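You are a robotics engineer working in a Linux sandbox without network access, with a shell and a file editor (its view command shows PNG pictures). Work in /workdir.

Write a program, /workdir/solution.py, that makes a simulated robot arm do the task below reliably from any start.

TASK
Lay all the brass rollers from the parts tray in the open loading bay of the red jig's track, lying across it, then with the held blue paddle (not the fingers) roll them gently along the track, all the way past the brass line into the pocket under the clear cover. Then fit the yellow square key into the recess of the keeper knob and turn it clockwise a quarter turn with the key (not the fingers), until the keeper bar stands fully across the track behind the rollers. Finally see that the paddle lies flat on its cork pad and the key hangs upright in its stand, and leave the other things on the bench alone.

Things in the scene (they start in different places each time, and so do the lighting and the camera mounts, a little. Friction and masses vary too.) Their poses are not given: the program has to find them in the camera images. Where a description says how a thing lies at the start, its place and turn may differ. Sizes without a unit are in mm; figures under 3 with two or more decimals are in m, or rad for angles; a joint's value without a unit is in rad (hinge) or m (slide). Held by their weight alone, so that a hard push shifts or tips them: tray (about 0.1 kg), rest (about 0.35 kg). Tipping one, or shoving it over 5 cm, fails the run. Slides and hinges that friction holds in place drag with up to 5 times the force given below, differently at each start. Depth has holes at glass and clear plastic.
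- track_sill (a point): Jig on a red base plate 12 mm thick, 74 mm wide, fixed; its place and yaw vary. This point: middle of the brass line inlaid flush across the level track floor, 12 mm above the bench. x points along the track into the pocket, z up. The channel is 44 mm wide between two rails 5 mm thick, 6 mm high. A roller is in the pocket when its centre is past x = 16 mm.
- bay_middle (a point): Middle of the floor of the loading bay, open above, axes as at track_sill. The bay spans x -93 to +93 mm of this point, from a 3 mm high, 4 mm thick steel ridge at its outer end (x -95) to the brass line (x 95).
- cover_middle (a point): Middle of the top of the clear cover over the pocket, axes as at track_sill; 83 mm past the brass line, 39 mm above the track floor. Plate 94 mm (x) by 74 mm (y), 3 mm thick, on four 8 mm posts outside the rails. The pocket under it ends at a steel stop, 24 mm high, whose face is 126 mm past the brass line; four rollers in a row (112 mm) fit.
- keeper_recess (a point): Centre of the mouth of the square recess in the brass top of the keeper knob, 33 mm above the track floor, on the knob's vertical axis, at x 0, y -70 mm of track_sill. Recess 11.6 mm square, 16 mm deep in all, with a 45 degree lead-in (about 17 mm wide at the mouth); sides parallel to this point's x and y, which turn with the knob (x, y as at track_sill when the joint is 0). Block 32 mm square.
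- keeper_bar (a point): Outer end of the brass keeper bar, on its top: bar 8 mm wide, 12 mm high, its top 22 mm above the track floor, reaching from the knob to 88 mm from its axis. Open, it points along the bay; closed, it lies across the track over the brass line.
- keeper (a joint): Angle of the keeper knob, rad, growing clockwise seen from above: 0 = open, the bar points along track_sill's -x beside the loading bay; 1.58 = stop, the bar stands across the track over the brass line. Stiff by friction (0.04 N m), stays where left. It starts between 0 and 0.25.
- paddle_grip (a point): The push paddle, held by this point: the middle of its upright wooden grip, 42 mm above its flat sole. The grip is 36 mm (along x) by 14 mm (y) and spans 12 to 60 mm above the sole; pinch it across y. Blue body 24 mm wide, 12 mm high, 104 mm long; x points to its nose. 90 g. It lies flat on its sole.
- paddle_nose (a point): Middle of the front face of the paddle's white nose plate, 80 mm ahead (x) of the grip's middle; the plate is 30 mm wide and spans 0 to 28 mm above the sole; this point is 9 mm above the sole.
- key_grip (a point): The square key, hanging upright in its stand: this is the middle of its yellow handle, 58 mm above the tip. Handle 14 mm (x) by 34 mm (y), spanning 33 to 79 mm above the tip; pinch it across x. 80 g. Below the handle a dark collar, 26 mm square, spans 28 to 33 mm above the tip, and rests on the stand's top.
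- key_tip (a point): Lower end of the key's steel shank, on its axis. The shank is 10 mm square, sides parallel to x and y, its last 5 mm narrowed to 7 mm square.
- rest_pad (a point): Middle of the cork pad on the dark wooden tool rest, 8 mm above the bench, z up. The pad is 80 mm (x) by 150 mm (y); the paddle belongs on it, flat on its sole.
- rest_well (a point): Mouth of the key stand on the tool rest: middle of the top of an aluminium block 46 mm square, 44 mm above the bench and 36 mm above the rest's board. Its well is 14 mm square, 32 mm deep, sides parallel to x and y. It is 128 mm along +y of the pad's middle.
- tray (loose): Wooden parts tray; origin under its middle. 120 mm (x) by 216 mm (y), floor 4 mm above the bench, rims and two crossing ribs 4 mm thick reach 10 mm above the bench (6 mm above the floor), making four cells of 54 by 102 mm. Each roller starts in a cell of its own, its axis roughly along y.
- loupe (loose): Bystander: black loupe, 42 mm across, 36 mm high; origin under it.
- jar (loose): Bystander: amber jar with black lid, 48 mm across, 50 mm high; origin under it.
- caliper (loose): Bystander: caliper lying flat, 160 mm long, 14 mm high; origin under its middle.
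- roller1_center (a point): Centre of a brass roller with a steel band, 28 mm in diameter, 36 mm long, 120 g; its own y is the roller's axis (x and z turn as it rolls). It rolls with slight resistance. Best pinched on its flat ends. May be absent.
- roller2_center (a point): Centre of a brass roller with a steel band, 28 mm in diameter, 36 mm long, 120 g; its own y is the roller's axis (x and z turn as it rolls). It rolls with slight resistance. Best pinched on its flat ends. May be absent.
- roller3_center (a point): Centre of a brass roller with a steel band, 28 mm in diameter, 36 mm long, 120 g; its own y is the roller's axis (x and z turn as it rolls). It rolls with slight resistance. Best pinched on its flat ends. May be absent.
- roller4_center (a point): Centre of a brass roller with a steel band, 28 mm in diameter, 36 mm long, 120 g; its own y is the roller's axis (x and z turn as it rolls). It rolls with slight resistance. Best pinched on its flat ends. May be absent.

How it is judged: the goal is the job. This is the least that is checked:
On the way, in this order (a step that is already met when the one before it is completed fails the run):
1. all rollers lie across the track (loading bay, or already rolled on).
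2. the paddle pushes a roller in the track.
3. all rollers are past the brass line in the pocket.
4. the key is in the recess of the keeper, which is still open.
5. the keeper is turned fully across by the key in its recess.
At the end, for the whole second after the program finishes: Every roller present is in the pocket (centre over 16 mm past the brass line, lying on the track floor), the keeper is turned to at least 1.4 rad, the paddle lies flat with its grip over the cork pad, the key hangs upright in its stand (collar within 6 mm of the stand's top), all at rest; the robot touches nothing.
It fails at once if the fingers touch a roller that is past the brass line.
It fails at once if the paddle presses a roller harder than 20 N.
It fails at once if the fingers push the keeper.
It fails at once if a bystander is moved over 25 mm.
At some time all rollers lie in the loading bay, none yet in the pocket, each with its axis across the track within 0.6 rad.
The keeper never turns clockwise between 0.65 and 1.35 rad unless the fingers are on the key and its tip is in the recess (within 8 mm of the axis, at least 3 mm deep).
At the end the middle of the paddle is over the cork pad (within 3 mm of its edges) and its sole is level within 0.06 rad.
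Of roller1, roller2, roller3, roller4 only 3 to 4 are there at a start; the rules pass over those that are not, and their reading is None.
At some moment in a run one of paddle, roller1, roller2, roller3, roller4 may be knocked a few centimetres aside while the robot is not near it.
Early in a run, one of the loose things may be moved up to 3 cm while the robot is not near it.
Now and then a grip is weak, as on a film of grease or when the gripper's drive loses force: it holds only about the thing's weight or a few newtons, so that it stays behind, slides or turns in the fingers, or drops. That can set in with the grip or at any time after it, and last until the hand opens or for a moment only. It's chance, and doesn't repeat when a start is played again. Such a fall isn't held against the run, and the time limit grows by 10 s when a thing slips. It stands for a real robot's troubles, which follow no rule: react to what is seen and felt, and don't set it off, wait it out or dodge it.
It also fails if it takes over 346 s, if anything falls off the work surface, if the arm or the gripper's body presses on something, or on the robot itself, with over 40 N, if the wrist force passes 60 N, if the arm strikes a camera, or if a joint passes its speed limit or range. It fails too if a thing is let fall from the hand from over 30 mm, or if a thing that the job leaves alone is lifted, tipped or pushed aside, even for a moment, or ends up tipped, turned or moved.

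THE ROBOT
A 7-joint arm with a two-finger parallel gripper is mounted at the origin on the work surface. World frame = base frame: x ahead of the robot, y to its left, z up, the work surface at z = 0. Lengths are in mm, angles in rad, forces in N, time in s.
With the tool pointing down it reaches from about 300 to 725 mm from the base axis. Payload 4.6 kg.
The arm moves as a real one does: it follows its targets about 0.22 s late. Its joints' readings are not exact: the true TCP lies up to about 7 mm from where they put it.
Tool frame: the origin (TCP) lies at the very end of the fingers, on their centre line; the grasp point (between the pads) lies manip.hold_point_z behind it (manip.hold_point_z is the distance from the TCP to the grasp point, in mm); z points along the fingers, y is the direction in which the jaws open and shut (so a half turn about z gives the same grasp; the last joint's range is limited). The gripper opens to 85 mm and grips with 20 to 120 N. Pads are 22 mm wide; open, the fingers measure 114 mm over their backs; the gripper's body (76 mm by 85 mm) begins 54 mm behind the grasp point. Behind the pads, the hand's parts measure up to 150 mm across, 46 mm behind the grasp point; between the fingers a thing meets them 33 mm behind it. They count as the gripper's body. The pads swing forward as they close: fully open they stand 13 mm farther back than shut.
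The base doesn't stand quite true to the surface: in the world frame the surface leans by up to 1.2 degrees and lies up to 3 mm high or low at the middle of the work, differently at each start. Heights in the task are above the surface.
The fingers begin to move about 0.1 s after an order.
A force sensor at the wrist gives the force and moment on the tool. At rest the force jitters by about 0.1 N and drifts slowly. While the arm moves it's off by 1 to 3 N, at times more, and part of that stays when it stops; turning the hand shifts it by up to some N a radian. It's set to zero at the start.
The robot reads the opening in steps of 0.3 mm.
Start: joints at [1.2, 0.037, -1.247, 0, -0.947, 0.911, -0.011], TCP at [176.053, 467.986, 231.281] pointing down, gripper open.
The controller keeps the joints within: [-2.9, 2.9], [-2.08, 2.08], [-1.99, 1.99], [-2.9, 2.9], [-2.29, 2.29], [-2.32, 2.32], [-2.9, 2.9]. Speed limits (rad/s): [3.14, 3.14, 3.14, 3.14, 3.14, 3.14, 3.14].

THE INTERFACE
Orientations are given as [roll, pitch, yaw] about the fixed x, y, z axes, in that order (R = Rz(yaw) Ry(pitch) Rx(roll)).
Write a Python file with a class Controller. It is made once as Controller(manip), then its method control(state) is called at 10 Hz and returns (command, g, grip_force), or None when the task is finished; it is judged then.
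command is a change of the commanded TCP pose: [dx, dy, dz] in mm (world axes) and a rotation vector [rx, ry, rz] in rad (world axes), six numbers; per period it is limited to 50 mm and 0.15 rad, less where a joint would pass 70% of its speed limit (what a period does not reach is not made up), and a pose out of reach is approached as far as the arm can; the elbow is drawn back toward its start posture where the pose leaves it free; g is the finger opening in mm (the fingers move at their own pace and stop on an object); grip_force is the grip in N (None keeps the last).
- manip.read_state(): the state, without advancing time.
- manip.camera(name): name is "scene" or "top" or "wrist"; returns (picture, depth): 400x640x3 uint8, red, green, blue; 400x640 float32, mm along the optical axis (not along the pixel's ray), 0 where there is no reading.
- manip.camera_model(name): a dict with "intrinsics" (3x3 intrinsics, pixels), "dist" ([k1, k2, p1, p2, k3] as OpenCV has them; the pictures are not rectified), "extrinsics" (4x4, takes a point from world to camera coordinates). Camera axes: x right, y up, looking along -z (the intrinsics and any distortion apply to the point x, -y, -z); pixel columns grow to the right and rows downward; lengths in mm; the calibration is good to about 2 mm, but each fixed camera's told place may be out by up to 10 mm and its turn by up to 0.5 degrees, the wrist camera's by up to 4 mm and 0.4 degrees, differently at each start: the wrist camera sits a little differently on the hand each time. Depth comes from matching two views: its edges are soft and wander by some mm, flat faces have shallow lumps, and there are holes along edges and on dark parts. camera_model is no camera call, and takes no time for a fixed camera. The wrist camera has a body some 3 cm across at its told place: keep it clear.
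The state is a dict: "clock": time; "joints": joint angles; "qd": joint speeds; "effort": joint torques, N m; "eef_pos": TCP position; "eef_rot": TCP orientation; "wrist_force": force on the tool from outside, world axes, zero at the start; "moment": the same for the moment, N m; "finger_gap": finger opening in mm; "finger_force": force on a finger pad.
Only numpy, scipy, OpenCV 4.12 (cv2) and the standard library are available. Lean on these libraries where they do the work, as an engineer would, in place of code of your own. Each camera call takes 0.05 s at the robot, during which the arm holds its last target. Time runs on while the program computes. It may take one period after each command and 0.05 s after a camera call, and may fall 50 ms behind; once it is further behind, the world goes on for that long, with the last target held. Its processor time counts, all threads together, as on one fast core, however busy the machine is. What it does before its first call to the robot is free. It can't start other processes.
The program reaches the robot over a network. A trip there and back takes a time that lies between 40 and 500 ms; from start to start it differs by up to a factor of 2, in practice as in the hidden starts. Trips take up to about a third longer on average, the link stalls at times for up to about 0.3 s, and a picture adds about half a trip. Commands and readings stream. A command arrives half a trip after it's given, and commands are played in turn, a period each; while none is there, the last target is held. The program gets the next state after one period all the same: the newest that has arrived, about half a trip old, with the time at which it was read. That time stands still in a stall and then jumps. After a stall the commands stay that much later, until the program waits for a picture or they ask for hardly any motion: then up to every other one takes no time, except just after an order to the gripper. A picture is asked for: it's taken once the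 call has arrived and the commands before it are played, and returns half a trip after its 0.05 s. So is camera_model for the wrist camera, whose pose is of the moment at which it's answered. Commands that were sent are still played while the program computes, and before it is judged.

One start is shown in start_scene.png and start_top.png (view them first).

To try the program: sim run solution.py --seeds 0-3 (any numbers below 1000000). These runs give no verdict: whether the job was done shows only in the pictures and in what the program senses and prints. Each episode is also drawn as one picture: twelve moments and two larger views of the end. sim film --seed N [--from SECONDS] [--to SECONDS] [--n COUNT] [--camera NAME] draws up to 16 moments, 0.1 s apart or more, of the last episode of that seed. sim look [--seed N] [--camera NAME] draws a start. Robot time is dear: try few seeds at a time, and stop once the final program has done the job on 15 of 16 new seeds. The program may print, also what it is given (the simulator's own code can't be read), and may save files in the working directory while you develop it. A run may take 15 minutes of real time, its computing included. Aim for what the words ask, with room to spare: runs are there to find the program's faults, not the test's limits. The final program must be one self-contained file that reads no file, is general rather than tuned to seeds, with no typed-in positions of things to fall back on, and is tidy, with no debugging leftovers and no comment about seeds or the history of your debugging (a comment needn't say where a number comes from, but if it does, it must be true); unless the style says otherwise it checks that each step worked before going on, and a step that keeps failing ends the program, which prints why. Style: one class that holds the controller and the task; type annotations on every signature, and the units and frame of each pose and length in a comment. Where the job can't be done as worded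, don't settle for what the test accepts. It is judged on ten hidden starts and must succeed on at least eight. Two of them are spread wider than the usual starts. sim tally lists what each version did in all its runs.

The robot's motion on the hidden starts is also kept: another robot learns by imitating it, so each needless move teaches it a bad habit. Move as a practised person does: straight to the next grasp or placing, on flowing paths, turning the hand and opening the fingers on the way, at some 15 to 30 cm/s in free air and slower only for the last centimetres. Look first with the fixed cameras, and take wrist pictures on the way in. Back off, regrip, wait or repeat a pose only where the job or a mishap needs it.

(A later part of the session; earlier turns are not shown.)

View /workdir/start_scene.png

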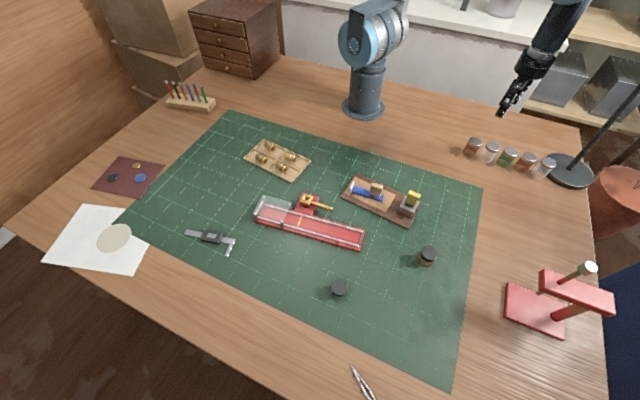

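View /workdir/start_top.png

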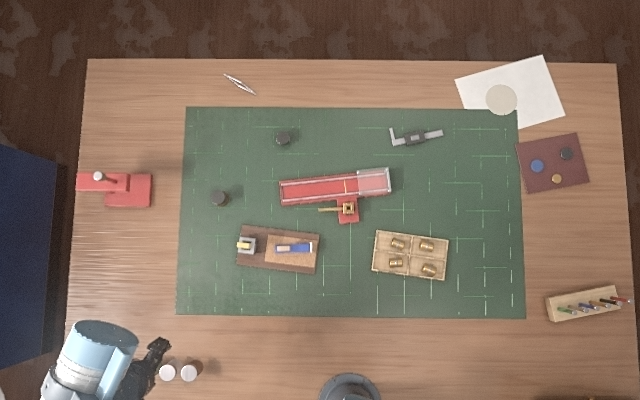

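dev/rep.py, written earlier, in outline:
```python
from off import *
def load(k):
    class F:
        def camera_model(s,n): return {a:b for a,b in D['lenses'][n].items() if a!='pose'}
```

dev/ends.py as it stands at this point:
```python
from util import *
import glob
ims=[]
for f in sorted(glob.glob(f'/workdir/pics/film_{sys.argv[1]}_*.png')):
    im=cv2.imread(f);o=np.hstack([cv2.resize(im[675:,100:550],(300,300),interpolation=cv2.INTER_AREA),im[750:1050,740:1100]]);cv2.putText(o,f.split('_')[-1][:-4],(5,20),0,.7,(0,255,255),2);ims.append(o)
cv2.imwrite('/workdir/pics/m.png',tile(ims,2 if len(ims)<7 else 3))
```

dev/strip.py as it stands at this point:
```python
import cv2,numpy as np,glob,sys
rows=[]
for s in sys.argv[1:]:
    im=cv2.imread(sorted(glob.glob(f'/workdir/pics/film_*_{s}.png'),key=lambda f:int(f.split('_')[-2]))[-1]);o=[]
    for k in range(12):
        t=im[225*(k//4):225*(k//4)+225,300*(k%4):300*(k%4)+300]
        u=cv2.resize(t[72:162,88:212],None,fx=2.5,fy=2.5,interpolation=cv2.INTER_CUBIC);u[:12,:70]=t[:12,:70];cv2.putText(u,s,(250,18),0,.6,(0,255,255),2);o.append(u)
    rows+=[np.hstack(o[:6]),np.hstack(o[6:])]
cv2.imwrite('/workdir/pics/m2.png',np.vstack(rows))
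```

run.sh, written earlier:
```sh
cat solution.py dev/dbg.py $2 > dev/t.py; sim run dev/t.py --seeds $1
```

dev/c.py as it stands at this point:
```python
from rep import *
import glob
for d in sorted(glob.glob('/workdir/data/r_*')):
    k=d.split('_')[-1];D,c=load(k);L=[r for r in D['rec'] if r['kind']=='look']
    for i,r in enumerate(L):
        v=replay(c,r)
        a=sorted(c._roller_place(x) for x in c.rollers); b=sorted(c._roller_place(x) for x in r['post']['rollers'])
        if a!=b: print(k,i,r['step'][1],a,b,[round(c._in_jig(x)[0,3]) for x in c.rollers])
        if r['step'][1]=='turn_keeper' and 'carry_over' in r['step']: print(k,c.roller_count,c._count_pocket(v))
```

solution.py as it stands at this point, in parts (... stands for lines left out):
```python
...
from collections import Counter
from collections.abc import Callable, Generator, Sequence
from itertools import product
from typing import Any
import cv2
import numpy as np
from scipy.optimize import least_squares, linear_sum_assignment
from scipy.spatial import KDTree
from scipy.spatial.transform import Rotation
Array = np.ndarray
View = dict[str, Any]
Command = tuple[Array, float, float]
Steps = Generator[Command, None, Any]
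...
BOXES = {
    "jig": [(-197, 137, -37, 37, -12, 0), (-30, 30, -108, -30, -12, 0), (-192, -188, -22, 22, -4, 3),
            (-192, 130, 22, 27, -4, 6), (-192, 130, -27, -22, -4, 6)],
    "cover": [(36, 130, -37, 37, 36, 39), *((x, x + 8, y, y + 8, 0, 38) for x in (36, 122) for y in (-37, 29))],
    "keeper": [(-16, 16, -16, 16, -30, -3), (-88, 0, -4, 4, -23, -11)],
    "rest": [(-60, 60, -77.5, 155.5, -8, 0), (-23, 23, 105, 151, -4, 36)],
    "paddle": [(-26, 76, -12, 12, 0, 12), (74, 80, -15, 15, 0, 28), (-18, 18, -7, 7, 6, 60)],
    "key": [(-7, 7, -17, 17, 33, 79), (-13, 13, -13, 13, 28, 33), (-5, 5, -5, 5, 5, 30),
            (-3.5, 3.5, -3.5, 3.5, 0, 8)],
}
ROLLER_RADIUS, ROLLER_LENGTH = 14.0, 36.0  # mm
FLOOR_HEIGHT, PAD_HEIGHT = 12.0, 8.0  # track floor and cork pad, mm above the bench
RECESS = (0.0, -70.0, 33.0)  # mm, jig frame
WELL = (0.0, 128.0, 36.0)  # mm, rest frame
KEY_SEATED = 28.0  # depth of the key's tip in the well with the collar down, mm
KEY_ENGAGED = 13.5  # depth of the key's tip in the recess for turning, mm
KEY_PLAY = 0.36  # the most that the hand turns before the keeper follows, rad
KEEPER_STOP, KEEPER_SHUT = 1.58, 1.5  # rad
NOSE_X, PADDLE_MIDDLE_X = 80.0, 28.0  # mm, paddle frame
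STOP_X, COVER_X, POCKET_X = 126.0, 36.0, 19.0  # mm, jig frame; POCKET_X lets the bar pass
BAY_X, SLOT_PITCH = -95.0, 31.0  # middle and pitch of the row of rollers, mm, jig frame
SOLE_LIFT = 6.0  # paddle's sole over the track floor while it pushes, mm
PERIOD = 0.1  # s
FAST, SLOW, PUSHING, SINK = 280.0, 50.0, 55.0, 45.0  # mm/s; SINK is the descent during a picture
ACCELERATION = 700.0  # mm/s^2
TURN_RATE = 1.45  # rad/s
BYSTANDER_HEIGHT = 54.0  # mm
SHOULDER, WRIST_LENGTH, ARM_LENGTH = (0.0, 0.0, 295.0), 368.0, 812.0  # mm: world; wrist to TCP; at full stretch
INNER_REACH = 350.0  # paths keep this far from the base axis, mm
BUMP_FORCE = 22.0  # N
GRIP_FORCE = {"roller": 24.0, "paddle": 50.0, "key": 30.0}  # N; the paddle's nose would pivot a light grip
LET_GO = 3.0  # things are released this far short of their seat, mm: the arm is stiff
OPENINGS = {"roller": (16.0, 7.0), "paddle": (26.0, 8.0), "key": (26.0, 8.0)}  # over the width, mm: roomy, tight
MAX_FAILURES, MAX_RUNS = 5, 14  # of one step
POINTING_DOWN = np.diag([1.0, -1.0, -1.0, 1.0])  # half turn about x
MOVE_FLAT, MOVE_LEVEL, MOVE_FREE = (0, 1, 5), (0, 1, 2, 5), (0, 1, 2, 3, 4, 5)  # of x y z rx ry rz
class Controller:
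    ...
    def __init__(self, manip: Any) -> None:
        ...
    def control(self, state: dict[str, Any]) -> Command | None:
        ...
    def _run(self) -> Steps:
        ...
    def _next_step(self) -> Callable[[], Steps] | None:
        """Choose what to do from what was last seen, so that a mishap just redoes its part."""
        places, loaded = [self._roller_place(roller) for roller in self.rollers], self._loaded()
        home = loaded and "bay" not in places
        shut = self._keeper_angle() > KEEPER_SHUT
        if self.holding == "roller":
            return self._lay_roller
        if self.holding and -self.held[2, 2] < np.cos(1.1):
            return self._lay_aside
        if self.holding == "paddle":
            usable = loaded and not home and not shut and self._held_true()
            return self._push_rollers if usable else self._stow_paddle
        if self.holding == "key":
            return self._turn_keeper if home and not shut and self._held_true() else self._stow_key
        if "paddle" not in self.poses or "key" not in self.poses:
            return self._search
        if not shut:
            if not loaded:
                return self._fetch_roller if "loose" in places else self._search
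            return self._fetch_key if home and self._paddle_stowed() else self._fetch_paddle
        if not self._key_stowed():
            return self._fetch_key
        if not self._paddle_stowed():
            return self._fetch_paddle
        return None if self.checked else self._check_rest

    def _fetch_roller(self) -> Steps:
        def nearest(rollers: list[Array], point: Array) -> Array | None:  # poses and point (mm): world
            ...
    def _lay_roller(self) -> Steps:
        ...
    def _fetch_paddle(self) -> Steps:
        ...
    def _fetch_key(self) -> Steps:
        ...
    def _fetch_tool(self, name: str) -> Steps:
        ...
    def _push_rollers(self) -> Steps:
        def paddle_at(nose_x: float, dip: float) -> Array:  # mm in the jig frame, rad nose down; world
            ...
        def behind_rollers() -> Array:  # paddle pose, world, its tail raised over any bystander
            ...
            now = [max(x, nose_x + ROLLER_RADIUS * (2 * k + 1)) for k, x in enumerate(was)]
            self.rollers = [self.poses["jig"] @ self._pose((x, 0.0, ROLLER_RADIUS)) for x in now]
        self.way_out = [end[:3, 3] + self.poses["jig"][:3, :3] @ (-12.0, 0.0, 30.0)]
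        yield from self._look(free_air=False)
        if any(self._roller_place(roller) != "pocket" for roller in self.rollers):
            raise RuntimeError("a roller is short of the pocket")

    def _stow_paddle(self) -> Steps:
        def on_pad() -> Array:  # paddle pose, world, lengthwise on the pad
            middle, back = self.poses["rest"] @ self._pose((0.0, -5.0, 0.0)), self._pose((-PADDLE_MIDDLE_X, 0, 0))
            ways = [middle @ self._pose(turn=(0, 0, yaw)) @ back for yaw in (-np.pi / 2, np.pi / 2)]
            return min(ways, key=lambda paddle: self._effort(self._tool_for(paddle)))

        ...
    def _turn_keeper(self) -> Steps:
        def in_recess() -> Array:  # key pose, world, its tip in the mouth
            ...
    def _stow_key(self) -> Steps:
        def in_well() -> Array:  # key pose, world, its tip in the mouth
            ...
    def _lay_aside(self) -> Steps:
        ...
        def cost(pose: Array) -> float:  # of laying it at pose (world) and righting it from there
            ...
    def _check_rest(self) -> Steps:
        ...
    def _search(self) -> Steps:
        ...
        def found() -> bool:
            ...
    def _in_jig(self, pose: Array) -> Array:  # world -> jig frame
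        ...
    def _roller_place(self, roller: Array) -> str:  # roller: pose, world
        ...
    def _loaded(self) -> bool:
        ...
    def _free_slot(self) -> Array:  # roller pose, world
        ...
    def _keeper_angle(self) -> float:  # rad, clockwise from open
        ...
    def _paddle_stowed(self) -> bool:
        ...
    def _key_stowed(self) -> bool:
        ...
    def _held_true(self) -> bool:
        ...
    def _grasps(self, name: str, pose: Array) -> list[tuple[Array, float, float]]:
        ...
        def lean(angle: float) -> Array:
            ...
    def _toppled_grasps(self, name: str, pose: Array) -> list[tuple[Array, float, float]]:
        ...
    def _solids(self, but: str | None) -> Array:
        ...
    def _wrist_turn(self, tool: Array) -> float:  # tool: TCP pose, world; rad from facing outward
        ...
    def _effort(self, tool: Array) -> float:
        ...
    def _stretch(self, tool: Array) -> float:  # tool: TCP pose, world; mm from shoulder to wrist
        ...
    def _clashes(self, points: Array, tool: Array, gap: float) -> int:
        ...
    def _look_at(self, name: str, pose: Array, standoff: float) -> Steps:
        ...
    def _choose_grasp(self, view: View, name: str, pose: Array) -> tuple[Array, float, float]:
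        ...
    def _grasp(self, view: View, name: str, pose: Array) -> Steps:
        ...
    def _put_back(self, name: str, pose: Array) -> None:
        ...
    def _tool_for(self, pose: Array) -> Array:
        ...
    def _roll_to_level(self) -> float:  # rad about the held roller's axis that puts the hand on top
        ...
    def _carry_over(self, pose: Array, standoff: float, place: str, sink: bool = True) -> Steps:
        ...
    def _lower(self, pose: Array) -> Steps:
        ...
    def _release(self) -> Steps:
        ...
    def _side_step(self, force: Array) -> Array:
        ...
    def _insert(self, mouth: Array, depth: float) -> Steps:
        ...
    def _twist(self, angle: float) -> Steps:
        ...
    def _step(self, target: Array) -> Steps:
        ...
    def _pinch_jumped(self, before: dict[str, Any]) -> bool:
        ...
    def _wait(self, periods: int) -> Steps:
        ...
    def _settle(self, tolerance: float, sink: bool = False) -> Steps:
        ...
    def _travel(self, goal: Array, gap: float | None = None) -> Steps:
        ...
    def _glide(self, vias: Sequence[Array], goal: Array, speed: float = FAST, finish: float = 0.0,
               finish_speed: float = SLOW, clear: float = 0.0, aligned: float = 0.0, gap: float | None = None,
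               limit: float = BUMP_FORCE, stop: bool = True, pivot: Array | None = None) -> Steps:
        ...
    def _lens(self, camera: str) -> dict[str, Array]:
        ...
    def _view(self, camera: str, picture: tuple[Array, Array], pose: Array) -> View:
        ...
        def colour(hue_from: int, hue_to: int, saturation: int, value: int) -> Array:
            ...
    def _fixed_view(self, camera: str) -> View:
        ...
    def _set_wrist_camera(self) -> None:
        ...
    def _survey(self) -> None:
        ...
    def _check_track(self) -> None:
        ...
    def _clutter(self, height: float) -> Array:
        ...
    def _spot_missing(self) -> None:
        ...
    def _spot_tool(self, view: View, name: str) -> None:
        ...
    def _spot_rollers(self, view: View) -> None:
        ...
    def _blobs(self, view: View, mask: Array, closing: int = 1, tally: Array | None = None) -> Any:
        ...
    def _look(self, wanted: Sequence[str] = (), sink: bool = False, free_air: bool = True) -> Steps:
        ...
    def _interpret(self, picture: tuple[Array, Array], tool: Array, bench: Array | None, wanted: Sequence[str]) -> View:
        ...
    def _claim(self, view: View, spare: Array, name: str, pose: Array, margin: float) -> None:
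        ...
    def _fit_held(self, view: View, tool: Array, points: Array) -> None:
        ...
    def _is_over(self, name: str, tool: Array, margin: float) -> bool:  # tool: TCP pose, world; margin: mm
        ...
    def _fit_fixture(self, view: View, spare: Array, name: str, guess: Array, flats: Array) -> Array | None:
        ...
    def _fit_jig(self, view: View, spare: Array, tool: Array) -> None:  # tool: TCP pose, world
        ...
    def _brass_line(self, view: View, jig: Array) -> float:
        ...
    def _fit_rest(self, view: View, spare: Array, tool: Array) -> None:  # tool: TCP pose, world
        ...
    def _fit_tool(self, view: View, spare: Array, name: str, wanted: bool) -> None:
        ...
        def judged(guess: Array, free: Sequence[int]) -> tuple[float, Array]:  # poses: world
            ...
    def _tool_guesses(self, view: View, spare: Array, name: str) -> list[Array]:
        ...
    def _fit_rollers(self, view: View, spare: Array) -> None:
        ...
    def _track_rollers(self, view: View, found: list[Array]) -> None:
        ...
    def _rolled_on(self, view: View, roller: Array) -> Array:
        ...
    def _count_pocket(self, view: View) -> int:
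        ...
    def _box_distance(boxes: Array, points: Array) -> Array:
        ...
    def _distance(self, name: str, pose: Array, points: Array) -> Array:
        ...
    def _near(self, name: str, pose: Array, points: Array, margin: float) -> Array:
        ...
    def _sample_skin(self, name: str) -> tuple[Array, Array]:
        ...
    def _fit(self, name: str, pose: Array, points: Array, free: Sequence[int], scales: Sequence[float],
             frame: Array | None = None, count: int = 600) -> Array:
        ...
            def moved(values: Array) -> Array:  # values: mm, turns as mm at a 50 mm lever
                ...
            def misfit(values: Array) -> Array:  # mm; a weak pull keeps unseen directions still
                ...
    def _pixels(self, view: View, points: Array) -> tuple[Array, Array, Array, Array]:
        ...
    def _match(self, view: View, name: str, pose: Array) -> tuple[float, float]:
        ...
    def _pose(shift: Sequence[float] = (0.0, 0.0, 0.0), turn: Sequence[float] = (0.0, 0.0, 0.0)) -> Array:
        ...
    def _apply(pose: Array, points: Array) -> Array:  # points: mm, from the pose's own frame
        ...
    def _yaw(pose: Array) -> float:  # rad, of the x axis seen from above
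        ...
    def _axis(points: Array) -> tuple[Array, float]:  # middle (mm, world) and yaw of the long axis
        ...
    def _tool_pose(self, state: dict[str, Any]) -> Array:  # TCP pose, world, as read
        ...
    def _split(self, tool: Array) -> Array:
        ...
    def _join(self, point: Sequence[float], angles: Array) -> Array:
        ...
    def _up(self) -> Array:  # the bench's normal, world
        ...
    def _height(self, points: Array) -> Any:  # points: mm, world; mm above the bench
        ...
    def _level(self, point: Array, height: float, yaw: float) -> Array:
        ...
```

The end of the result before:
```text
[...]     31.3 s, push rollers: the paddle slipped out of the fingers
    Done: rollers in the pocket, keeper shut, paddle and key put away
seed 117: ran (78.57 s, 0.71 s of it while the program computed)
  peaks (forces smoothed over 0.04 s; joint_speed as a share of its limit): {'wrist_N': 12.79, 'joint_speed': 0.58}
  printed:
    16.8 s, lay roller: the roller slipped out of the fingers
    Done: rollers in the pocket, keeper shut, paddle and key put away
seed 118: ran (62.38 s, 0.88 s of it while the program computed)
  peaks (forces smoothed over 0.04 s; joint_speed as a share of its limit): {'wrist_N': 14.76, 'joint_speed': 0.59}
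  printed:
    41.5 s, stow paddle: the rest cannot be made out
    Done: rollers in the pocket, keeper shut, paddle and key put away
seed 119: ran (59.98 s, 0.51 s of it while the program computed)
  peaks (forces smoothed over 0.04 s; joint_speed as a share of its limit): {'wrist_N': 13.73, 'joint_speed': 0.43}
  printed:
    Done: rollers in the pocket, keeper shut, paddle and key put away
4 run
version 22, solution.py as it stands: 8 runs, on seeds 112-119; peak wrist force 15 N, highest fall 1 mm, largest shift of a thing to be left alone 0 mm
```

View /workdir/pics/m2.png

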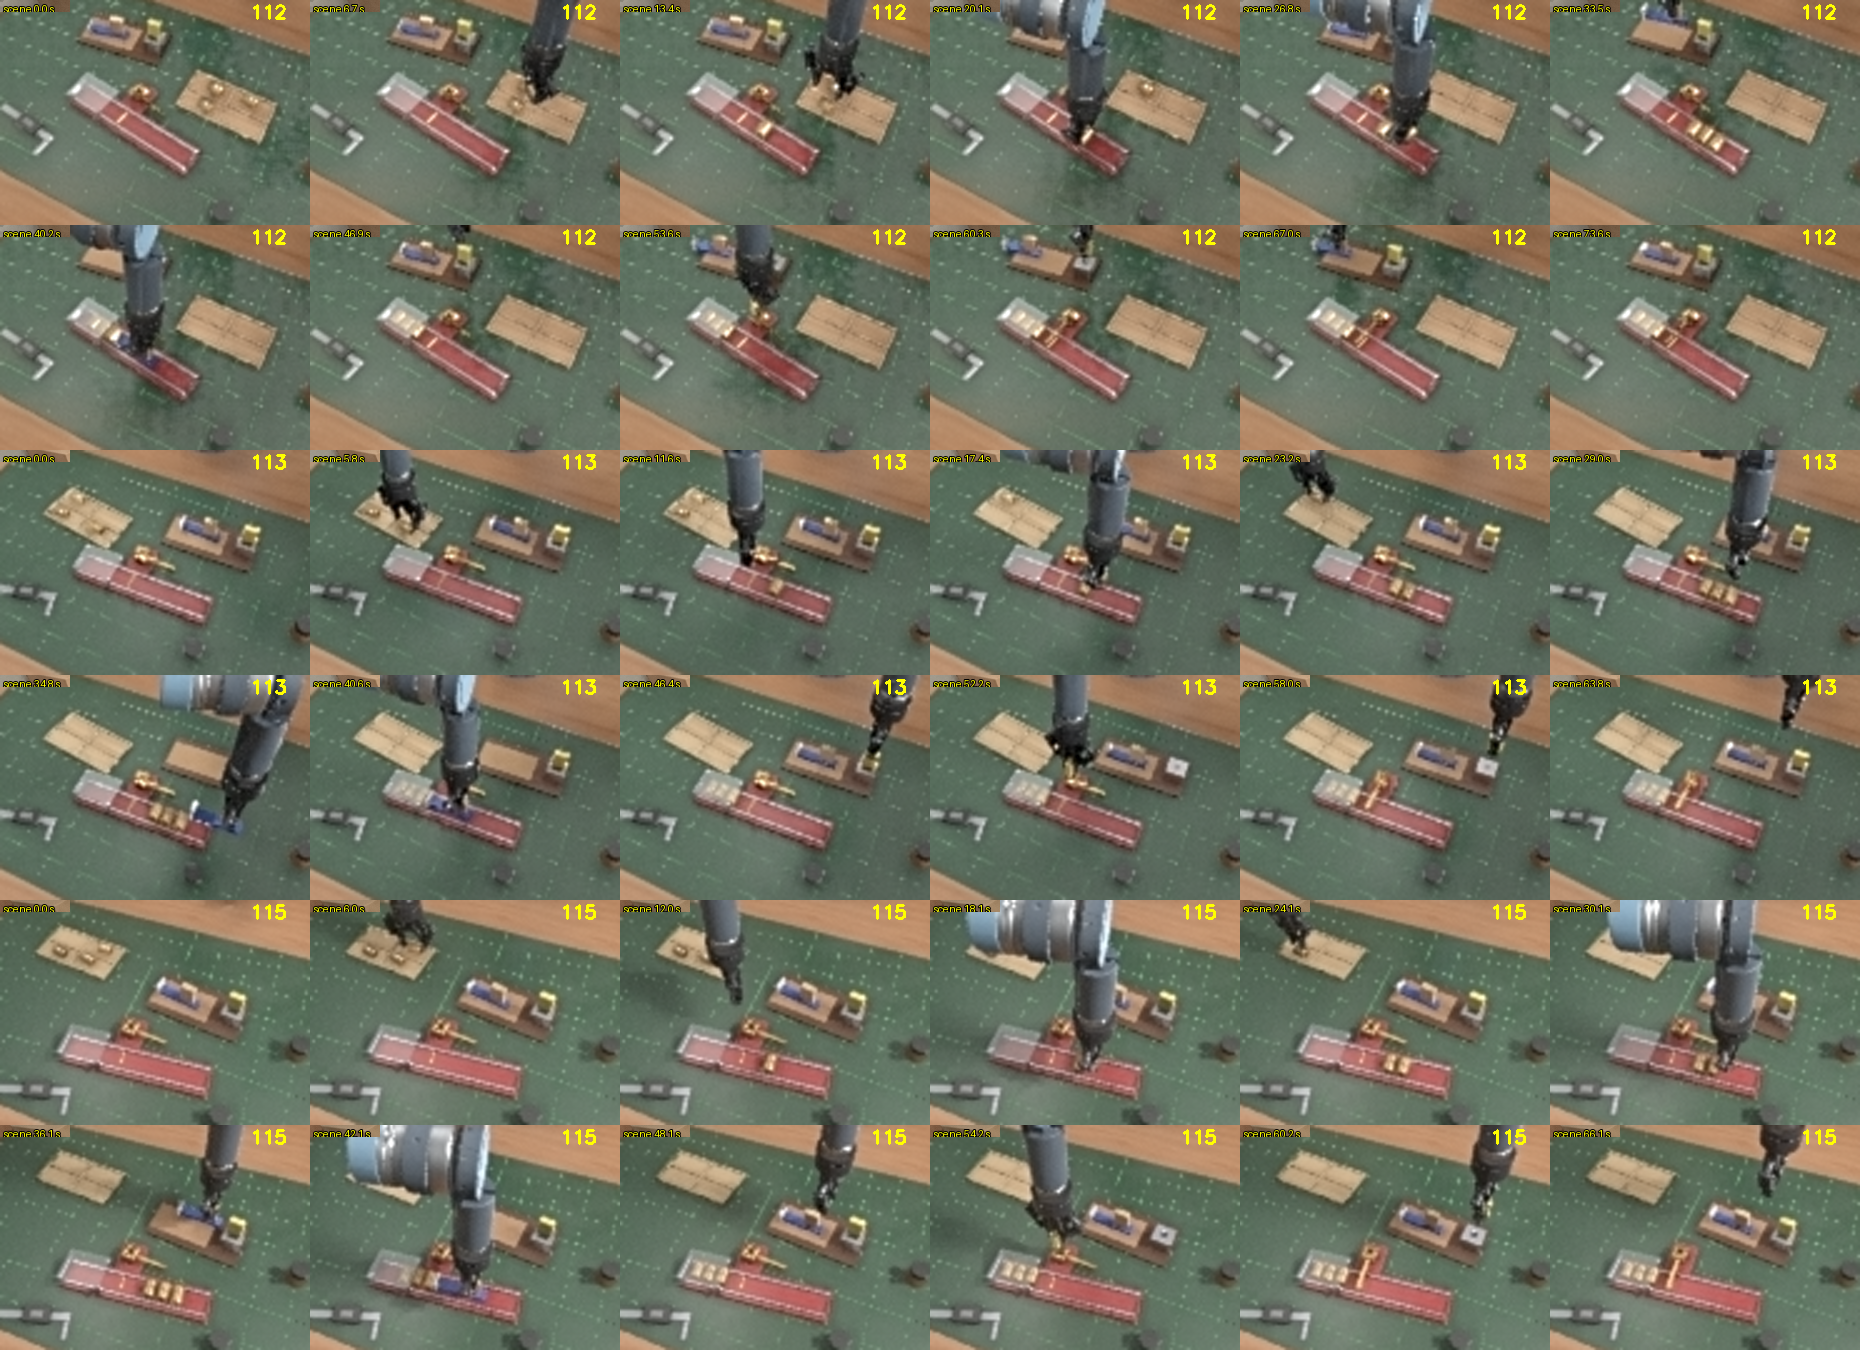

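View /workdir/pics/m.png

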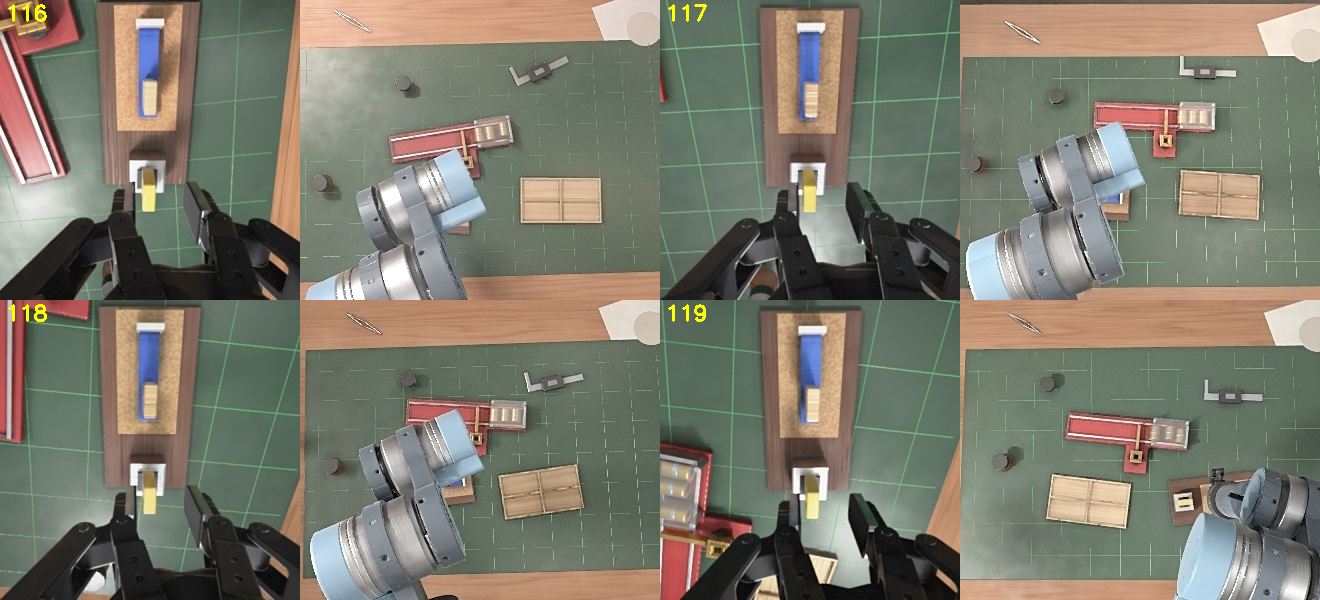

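```bash
cd /workdir/dev && cat > rf.py <<'EOF'
from rep import *
import glob
for d in sorted(glob.glob('/workdir/data/r_*')):
    k=d.split('_')[-1];D,c=load(k);L=[r for r in D['rec'] if r['kind']=='look'];o=[]
    for i,r in enumerate(L):
        if r['step'][1] in('stow_paddle','stow_key','fetch_paddle'):
            v=replay(c,r);s,f=c._match(v,'rest',c.poses['rest'])
            o.append((r['step'][1][0]+r['step'][1].split('_')[1][0],'rest' in v['located'],round(s,2),round(f/max(s,1e-3),3),round(float(c._height(c.poses['rest'][:3,3]))-8,1)))
    print(k,o)
EOF
python3 rf.py; cd ..; sim film --seed 118 --from 38.5 --to 44 --n 12 --camera wrist;  cp $(ls -t pics/part_*_118.png | head -1) pics/m3.png; sim run solution.py --seeds 120-123 | grep -v drawn; sim tally | tail -1; n=$(ls -t pics | grep film | head -1 | cut -d_ -f2); python3 dev/ends.py $n
```

View /workdir/pics/m3.png

View /workdir/pics/m.png

```text
3861 [('fp', True, 0.62, 0.0, -0.6), ('fp', False, 0.32, 0.053, 0.0), ('fp', False, 0.16, 0.035, 0.0), ('sp', True, 0.9, 0.005, -0.6), ('fp', True, 0.52, 0.0, -0.6), ('sp', True, 0.39, 0.002, -0.6), ('sk', True, 0.27, 0.017, -0.9), ('sk', True, 0.55, 0.012, -0.7)]
4639 [('fp', True, 0.71, 0.0, -0.5), ('sp', True, 0.48, 0.0, -0.5), ('fp', True, 0.68, 0.0, -0.5), ('sp', True, 0.5, 0.0, -0.5)]
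4717 [('fp', True, 0.6, 0.002, -0.5), ('sp', True, 0.49, 0.0, -0.5), ('sk', True, 0.56, 0.007, -0.6)]
4800 [('fp', True, 0.63, 0.0, -0.6), ('sp', True, 0.46, 0.002, -0.6), ('sk', True, 0.55, 0.005, -0.7)]
5614 [('fp', True, 0.72, 0.0, -0.5), ('fp', False, 0.26, 0.012, 0.0), ('fp', False, 0.15, 0.0, 0.0), ('sp', True, 0.9, 0.0, -0.5), ('fp', True, 0.49, 0.0, -0.5), ('sp', True, 0.39, 0.0, -0.6)]
5787 [('fp', True, 0.68, 0.0, -0.5), ('sp', True, 0.5, 0.0, -0.5), ('sk', True, 0.55, 0.006, -0.6)]
6419 [('fp', True, 0.63, 0.0, -0.6), ('sp', True, 0.27, 0.005, -0.6), ('fp', True, 0.65, 0.0, -0.6), ('sp', True, 0.43, 0.0, -0.6), ('sk', True, 0.6, 0.005, -0.6), ('sk', True, 0.75, 0.0, -0.6), ('fp', True, 0.49, 0.009, -0.5), ('sp', True, 0.48, 0.002, -0.7), ('sk', True, 0.54, 0.011, -0.8)]
6565 [('fp', True, 0.64, 0.0, -0.6), ('sp', True, 0.48, 0.001, -0.6), ('sk', True, 0.55, 0.01, -0.7)]
7074 [('fp', True, 0.65, 0.0, -0.6), ('sp', True, 0.48, 0.003, -0.6), ('sk', True, 0.6, 0.006, -0.7), ('fp', True, 0.58, 0.0, -0.5), ('sp', True, 0.48, 0.007, -0.6)]
7101 [('fp', True, 0.62, 0.0, -0.5), ('sp', True, 0.48, 0.0, -0.6), ('sk', True, 0.55, 0.006, -0.6)]
7153 [('fp', True, 0.66, 0.0, -0.5), ('sp', True, 0.5, 0.0, -0.5), ('sk', True, 0.56, 0.006, -0.6), ('sk', True, 0.57, 0.005, -0.6)]
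7641 [('fp', True, 0.7, 0.0, -0.6), ('sp', True, 0.47, 0.001, -0.6)]
7668 [('fp', True, 0.64, 0.001, -0.6), ('sp', True, 0.47, 0.0, -0.6), ('fp', True, 0.61, 0.003, -0.6), ('sp', True, 0.48, 0.01, -0.6), ('sk', True, 0.53, 0.009, -0.8)]
7688 [('fp', True, 0.69, 0.0, -0.6), ('sp', True, 0.48, 0.0, -0.6), ('sk', True, 0.52, 0.01, -0.7)]
8014 [('fp', True, 0.63, 0.0, -0.6), ('sp', True, 0.54, 0.0, -0.6), ('fp', True, 0.65, 0.0, -0.6), ('sp', True, 0.5, 0.0, -0.6), ('sk', True, 0.69, 0.007, -0.6)]
8096 [('fp', True, 0.67, 0.0, -0.5), ('sp', True, 0.49, 0.0, -0.6), ('sp', True, 0.5, 0.0, -0.6), ('sk', True, 0.55, 0.005, -0.7)]
8228 [('fp', True, 0.65, 0.0, -0.5), ('sp', True, 0.48, 0.0, -0.6), ('sk', True, 0.54, 0.007, -0.7)]
8381 [('fp', True, 0.66, 0.0, -0.6), ('sp', True, 0.49, 0.003, -0.6), ('sk', True, 0.56, 0.006, -0.7)]
picture: /workdir/pics/part_11_118.png
seed 120: ran (62.36 s, 0.46 s of it while the program computed)
  peaks (forces smoothed over 0.04 s; joint_speed as a share of its limit): {'wrist_N': 13.17, 'joint_speed': 0.41}
  printed:
    Done: rollers in the pocket, keeper shut, paddle and key put away
seed 121: ran (69.64 s, 0.68 s of it while the program computed)
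  peaks (forces smoothed over 0.04 s; joint_speed as a share of its limit): {'wrist_N': 12.99, 'joint_speed': 0.57}
  printed:
    Done: rollers in the pocket, keeper shut, paddle and key put away
seed 122: ran (52.18 s, 0.42 s of it while the program computed)
  peaks (forces smoothed over 0.04 s; joint_speed as a share of its limit): {'wrist_N': 13.65, 'joint_speed': 0.41}
  printed:
    13.9 s, lay roller: the roller slipped out of the fingers
    17.6 s, lay roller: the roller slipped out of the fingers
    41.5 s, push rollers: the jig cannot be made out
    43.8 s, push rollers: the jig cannot be made out
    46.1 s, push rollers: the jig cannot be made out
    48.5 s, push rollers: the jig cannot be made out
    50.8 s, push rollers: the jig cannot be made out
    Stopped: 'push rollers' keeps failing (5 tries, 5 mishaps)
seed 123: ran (71.39 s, 0.74 s of it while the program computed)
  peaks (forces smoothed over 0.04 s; joint_speed as a share of its limit): {'wrist_N': 13.83, 'joint_speed': 0.59}
  printed:
    38.7 s, push rollers: the paddle slipped out of the fingers
    Done: rollers in the pocket, keeper shut, paddle and key put away
4 run
version 22, solution.py as it stands: 12 runs, on seeds 112-123; peak wrist force 15 N, highest fall 1 mm, largest shift of a thing to be left alone 0 mm
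```

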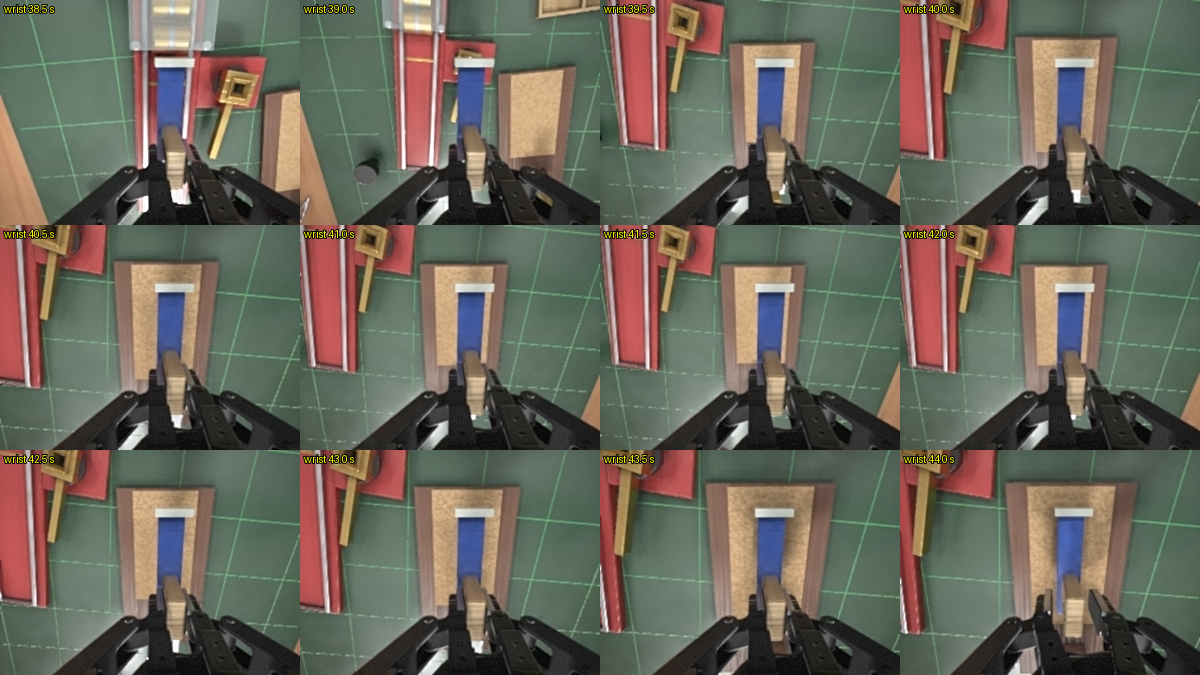

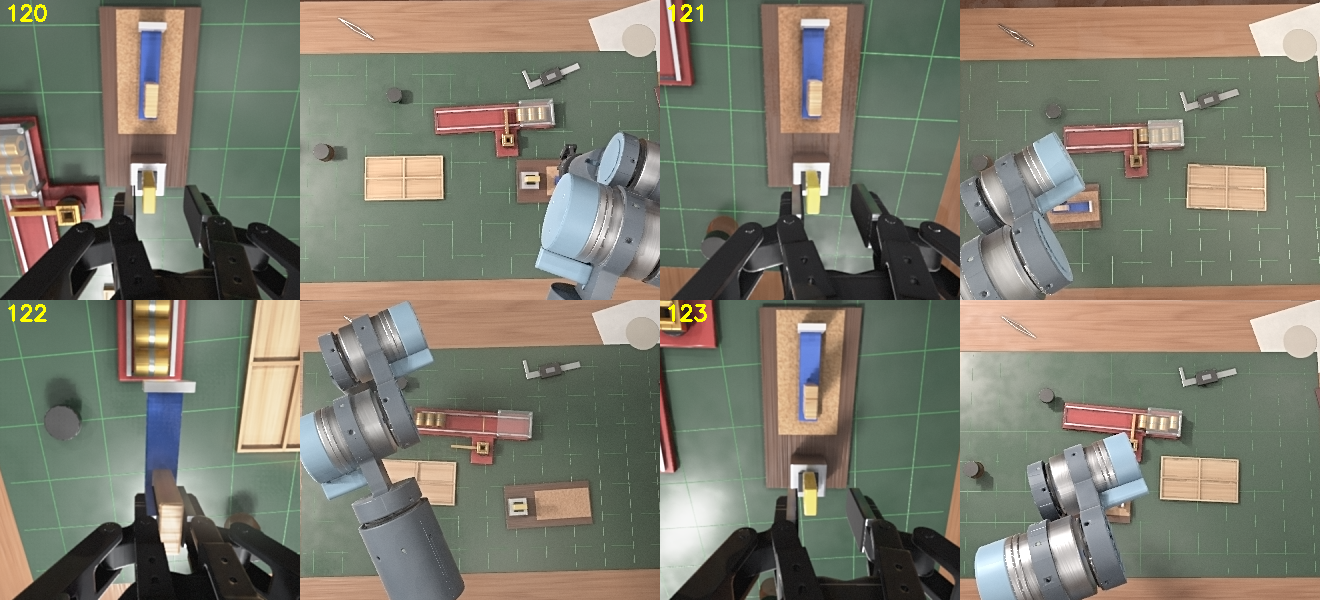

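```bash
cd /workdir && python3 dev/strip.py 122 121 123 117; cat > dev/lazy.py <<'EOF'

_Dbg=Controller
class Controller(_Dbg):
    def save(s): pass
    def control(s,st):
        r=super().control(st)
        if r is None:
            L=s.log
            for i in range(len(L)): s.log=L[:i+1]; _Dbg.save(s)
        return r
EOF
sh run.sh 118-118 dev/lazy.py
```

View /workdir/pics/m2.png

```text
seed 118: ran (62.2 s, 0.78 s of it while the program computed)
  peaks (forces smoothed over 0.04 s; joint_speed as a share of its limit): {'wrist_N': 13.69, 'joint_speed': 0.59}
  printed:
    log 10429
    41.5 s, stow paddle: the rest cannot be made out
    Done: rollers in the pocket, keeper shut, paddle and key put away
seed 118 drawn, picture: /workdir/pics/film_76_118.png
1 run
```

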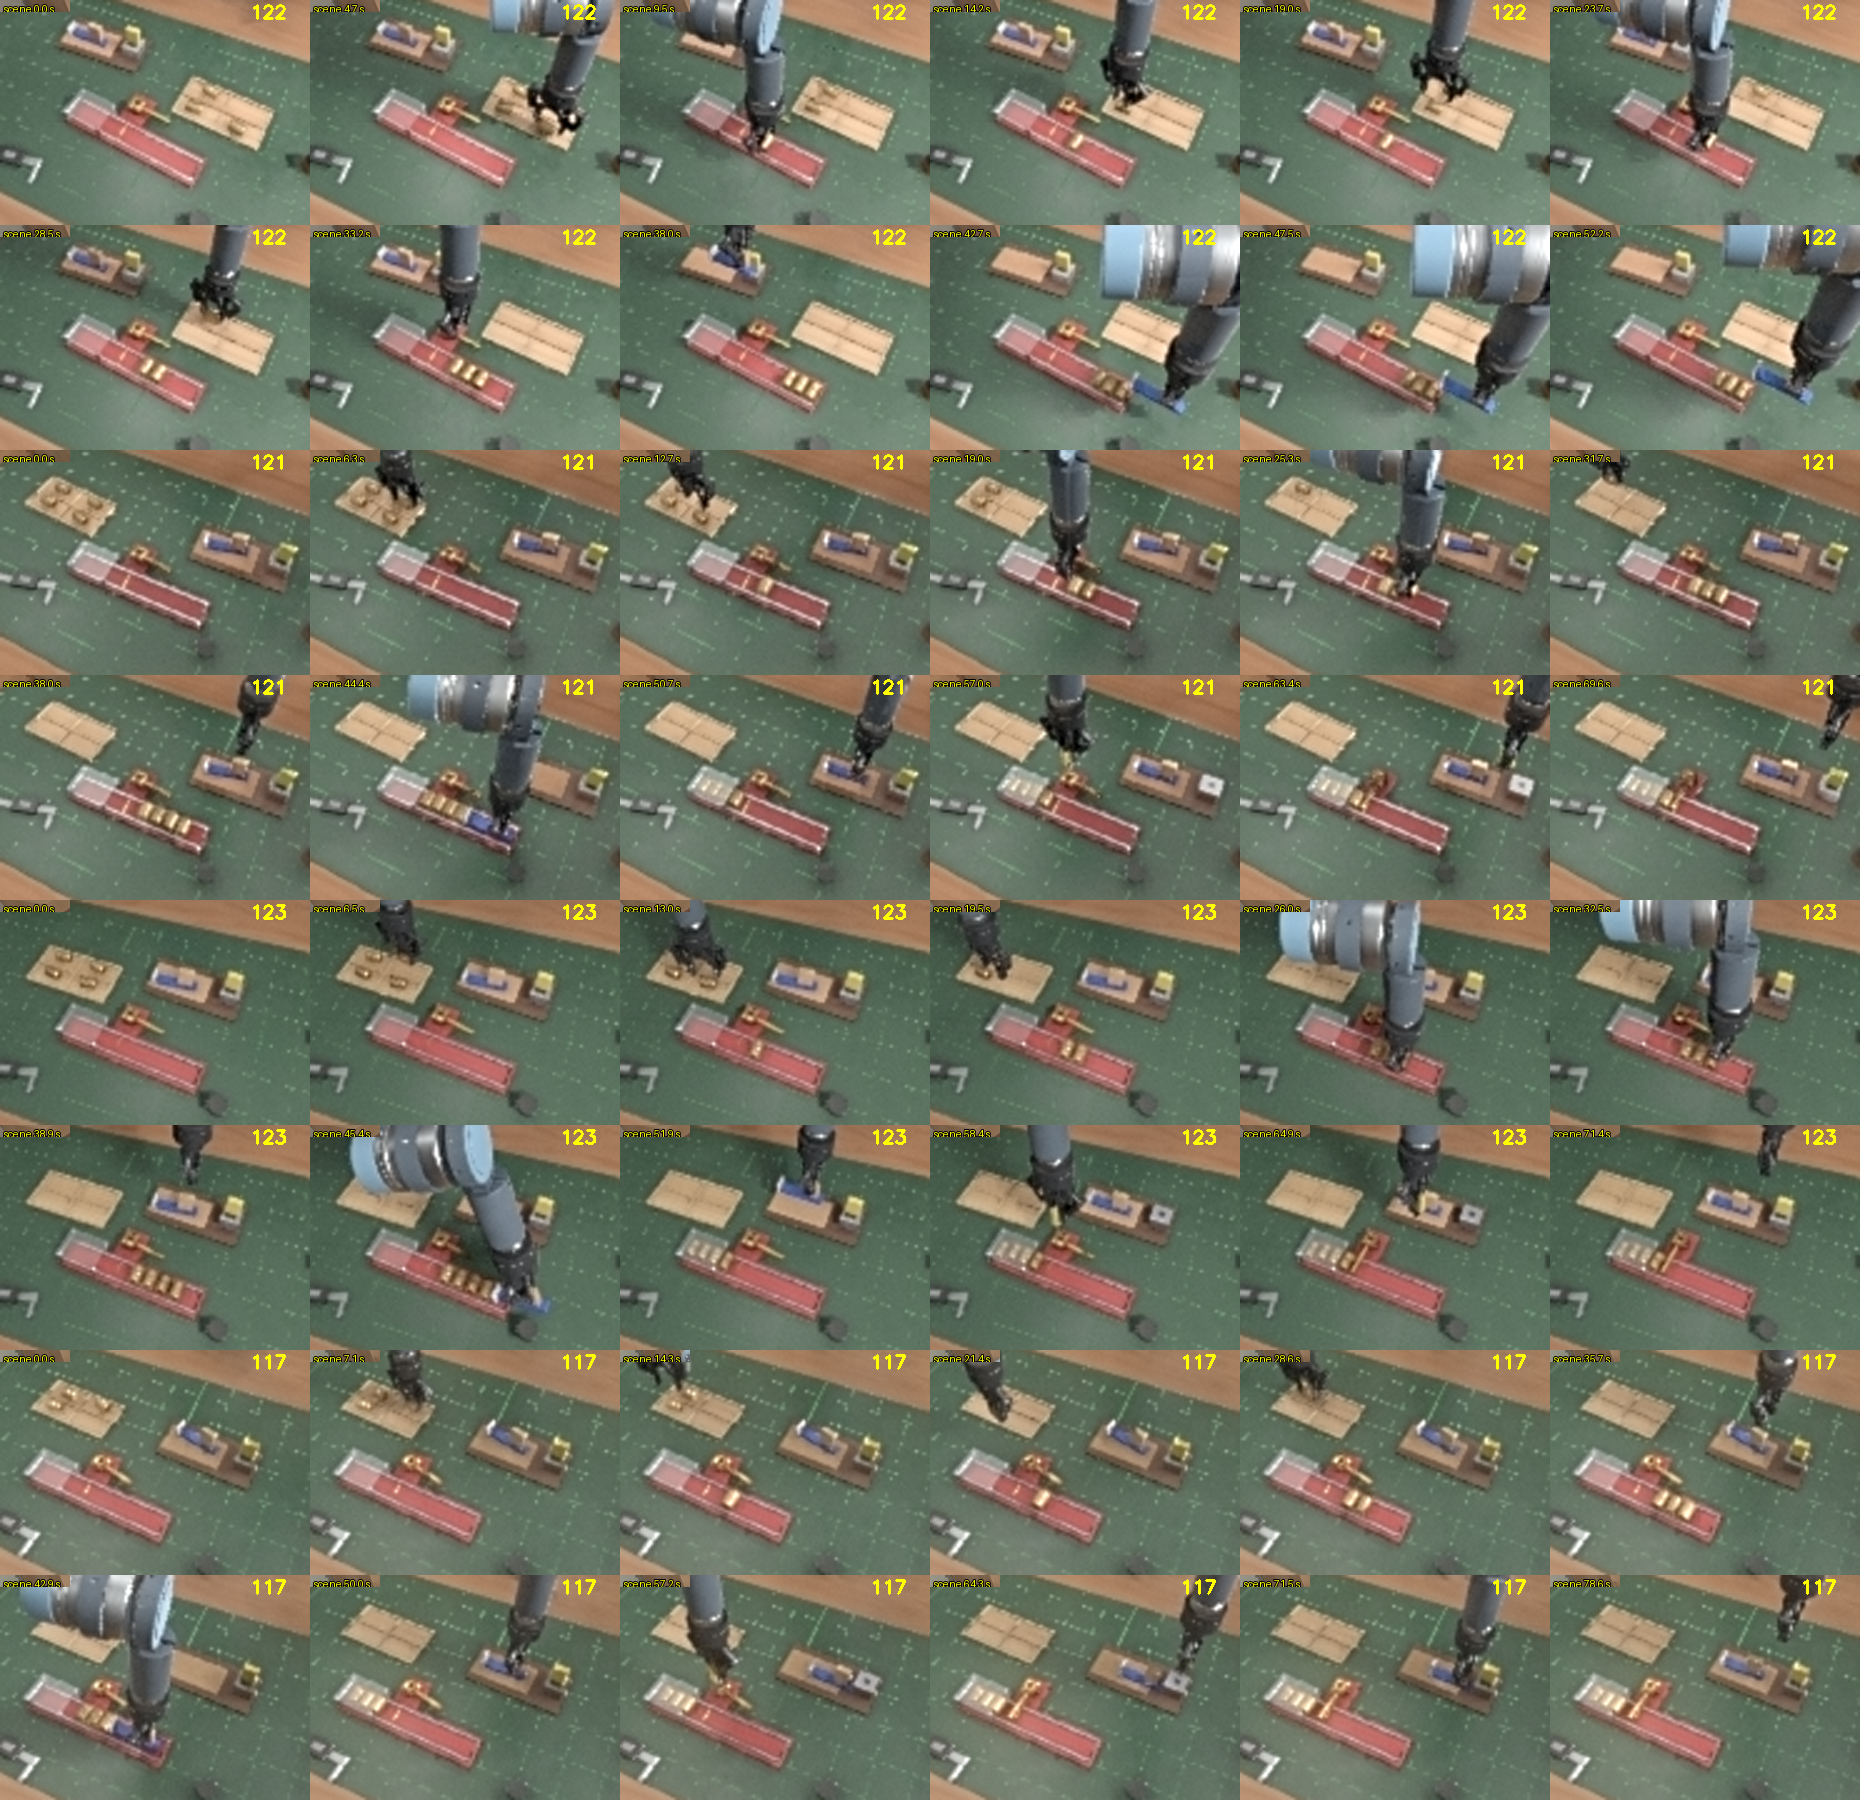

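```bash
cd /workdir/dev && cat > q.py <<'EOF'
from rep import *
D,c=load('10429');L=[r for r in D['rec'] if r['kind']=='look']
for i in (6,9,10,11):
    r=L[i];T=r['tool'].copy();v=replay(c,r);print(i,r['step'],r['t'],r['cpu'],v['located'],r['pre']['bench']*[100,100,1],v['plane']*[100,100,1],(r['tool']-T)[:3,3],c._match(v,'rest',c.poses['rest']))
    if i==9:
        h=np.clip((v['height']+10)*8,0,255).astype(np.uint8);o=cv2.applyColorMap(h,cv2.COLORMAP_JET);o[~v['sound']]=0
        cv2.imwrite('/workdir/pics/m.png',np.hstack([draw(r['pic'][0],v,items(c,r['tool'])),o]))
EOF
python3 q.py
```

View /workdir/pics/m.png

```text
6 ['run', 'fetch_paddle', 'fetch_tool', 'look_at', 'look', 'settle', 'step'] 28.5833 0.07594472000000008 {'bench', 'rest'} [ 1.61  1.47 -7.33] [ 1.6   1.57 -6.46] [0. 0. 0.] (0.6723481522441734, 0.0)
9 ['run', 'push_rollers', 'look', 'settle', 'step'] 37.8167 0.051945230000000286 {'bench', 'jig'} [ 1.64  1.55 -7.69] [ 1.7   1.36 -7.81] [ 0.  0. -0.] (0.27445910373872895, 0.0)
10 ['run', 'stow_paddle', 'carry_over', 'look', 'settle', 'step'] 40.0333 0.1239265679999999 {'bench'} [ 1.7   1.36 -7.81] [ 1.63  1.62 -6.69] [-0.    0.    2.13] (0.47543551205416895, 0.0)
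11 ['run', 'stow_paddle', 'carry_over', 'look', 'settle', 'step'] 41.4583 0.041986195999999865 {'bench', 'rest'} [ 1.63  1.62 -6.69] [ 1.68  1.64 -7.09] [ 0. -0. -0.] (0.5067301907639714, 0.0)
```

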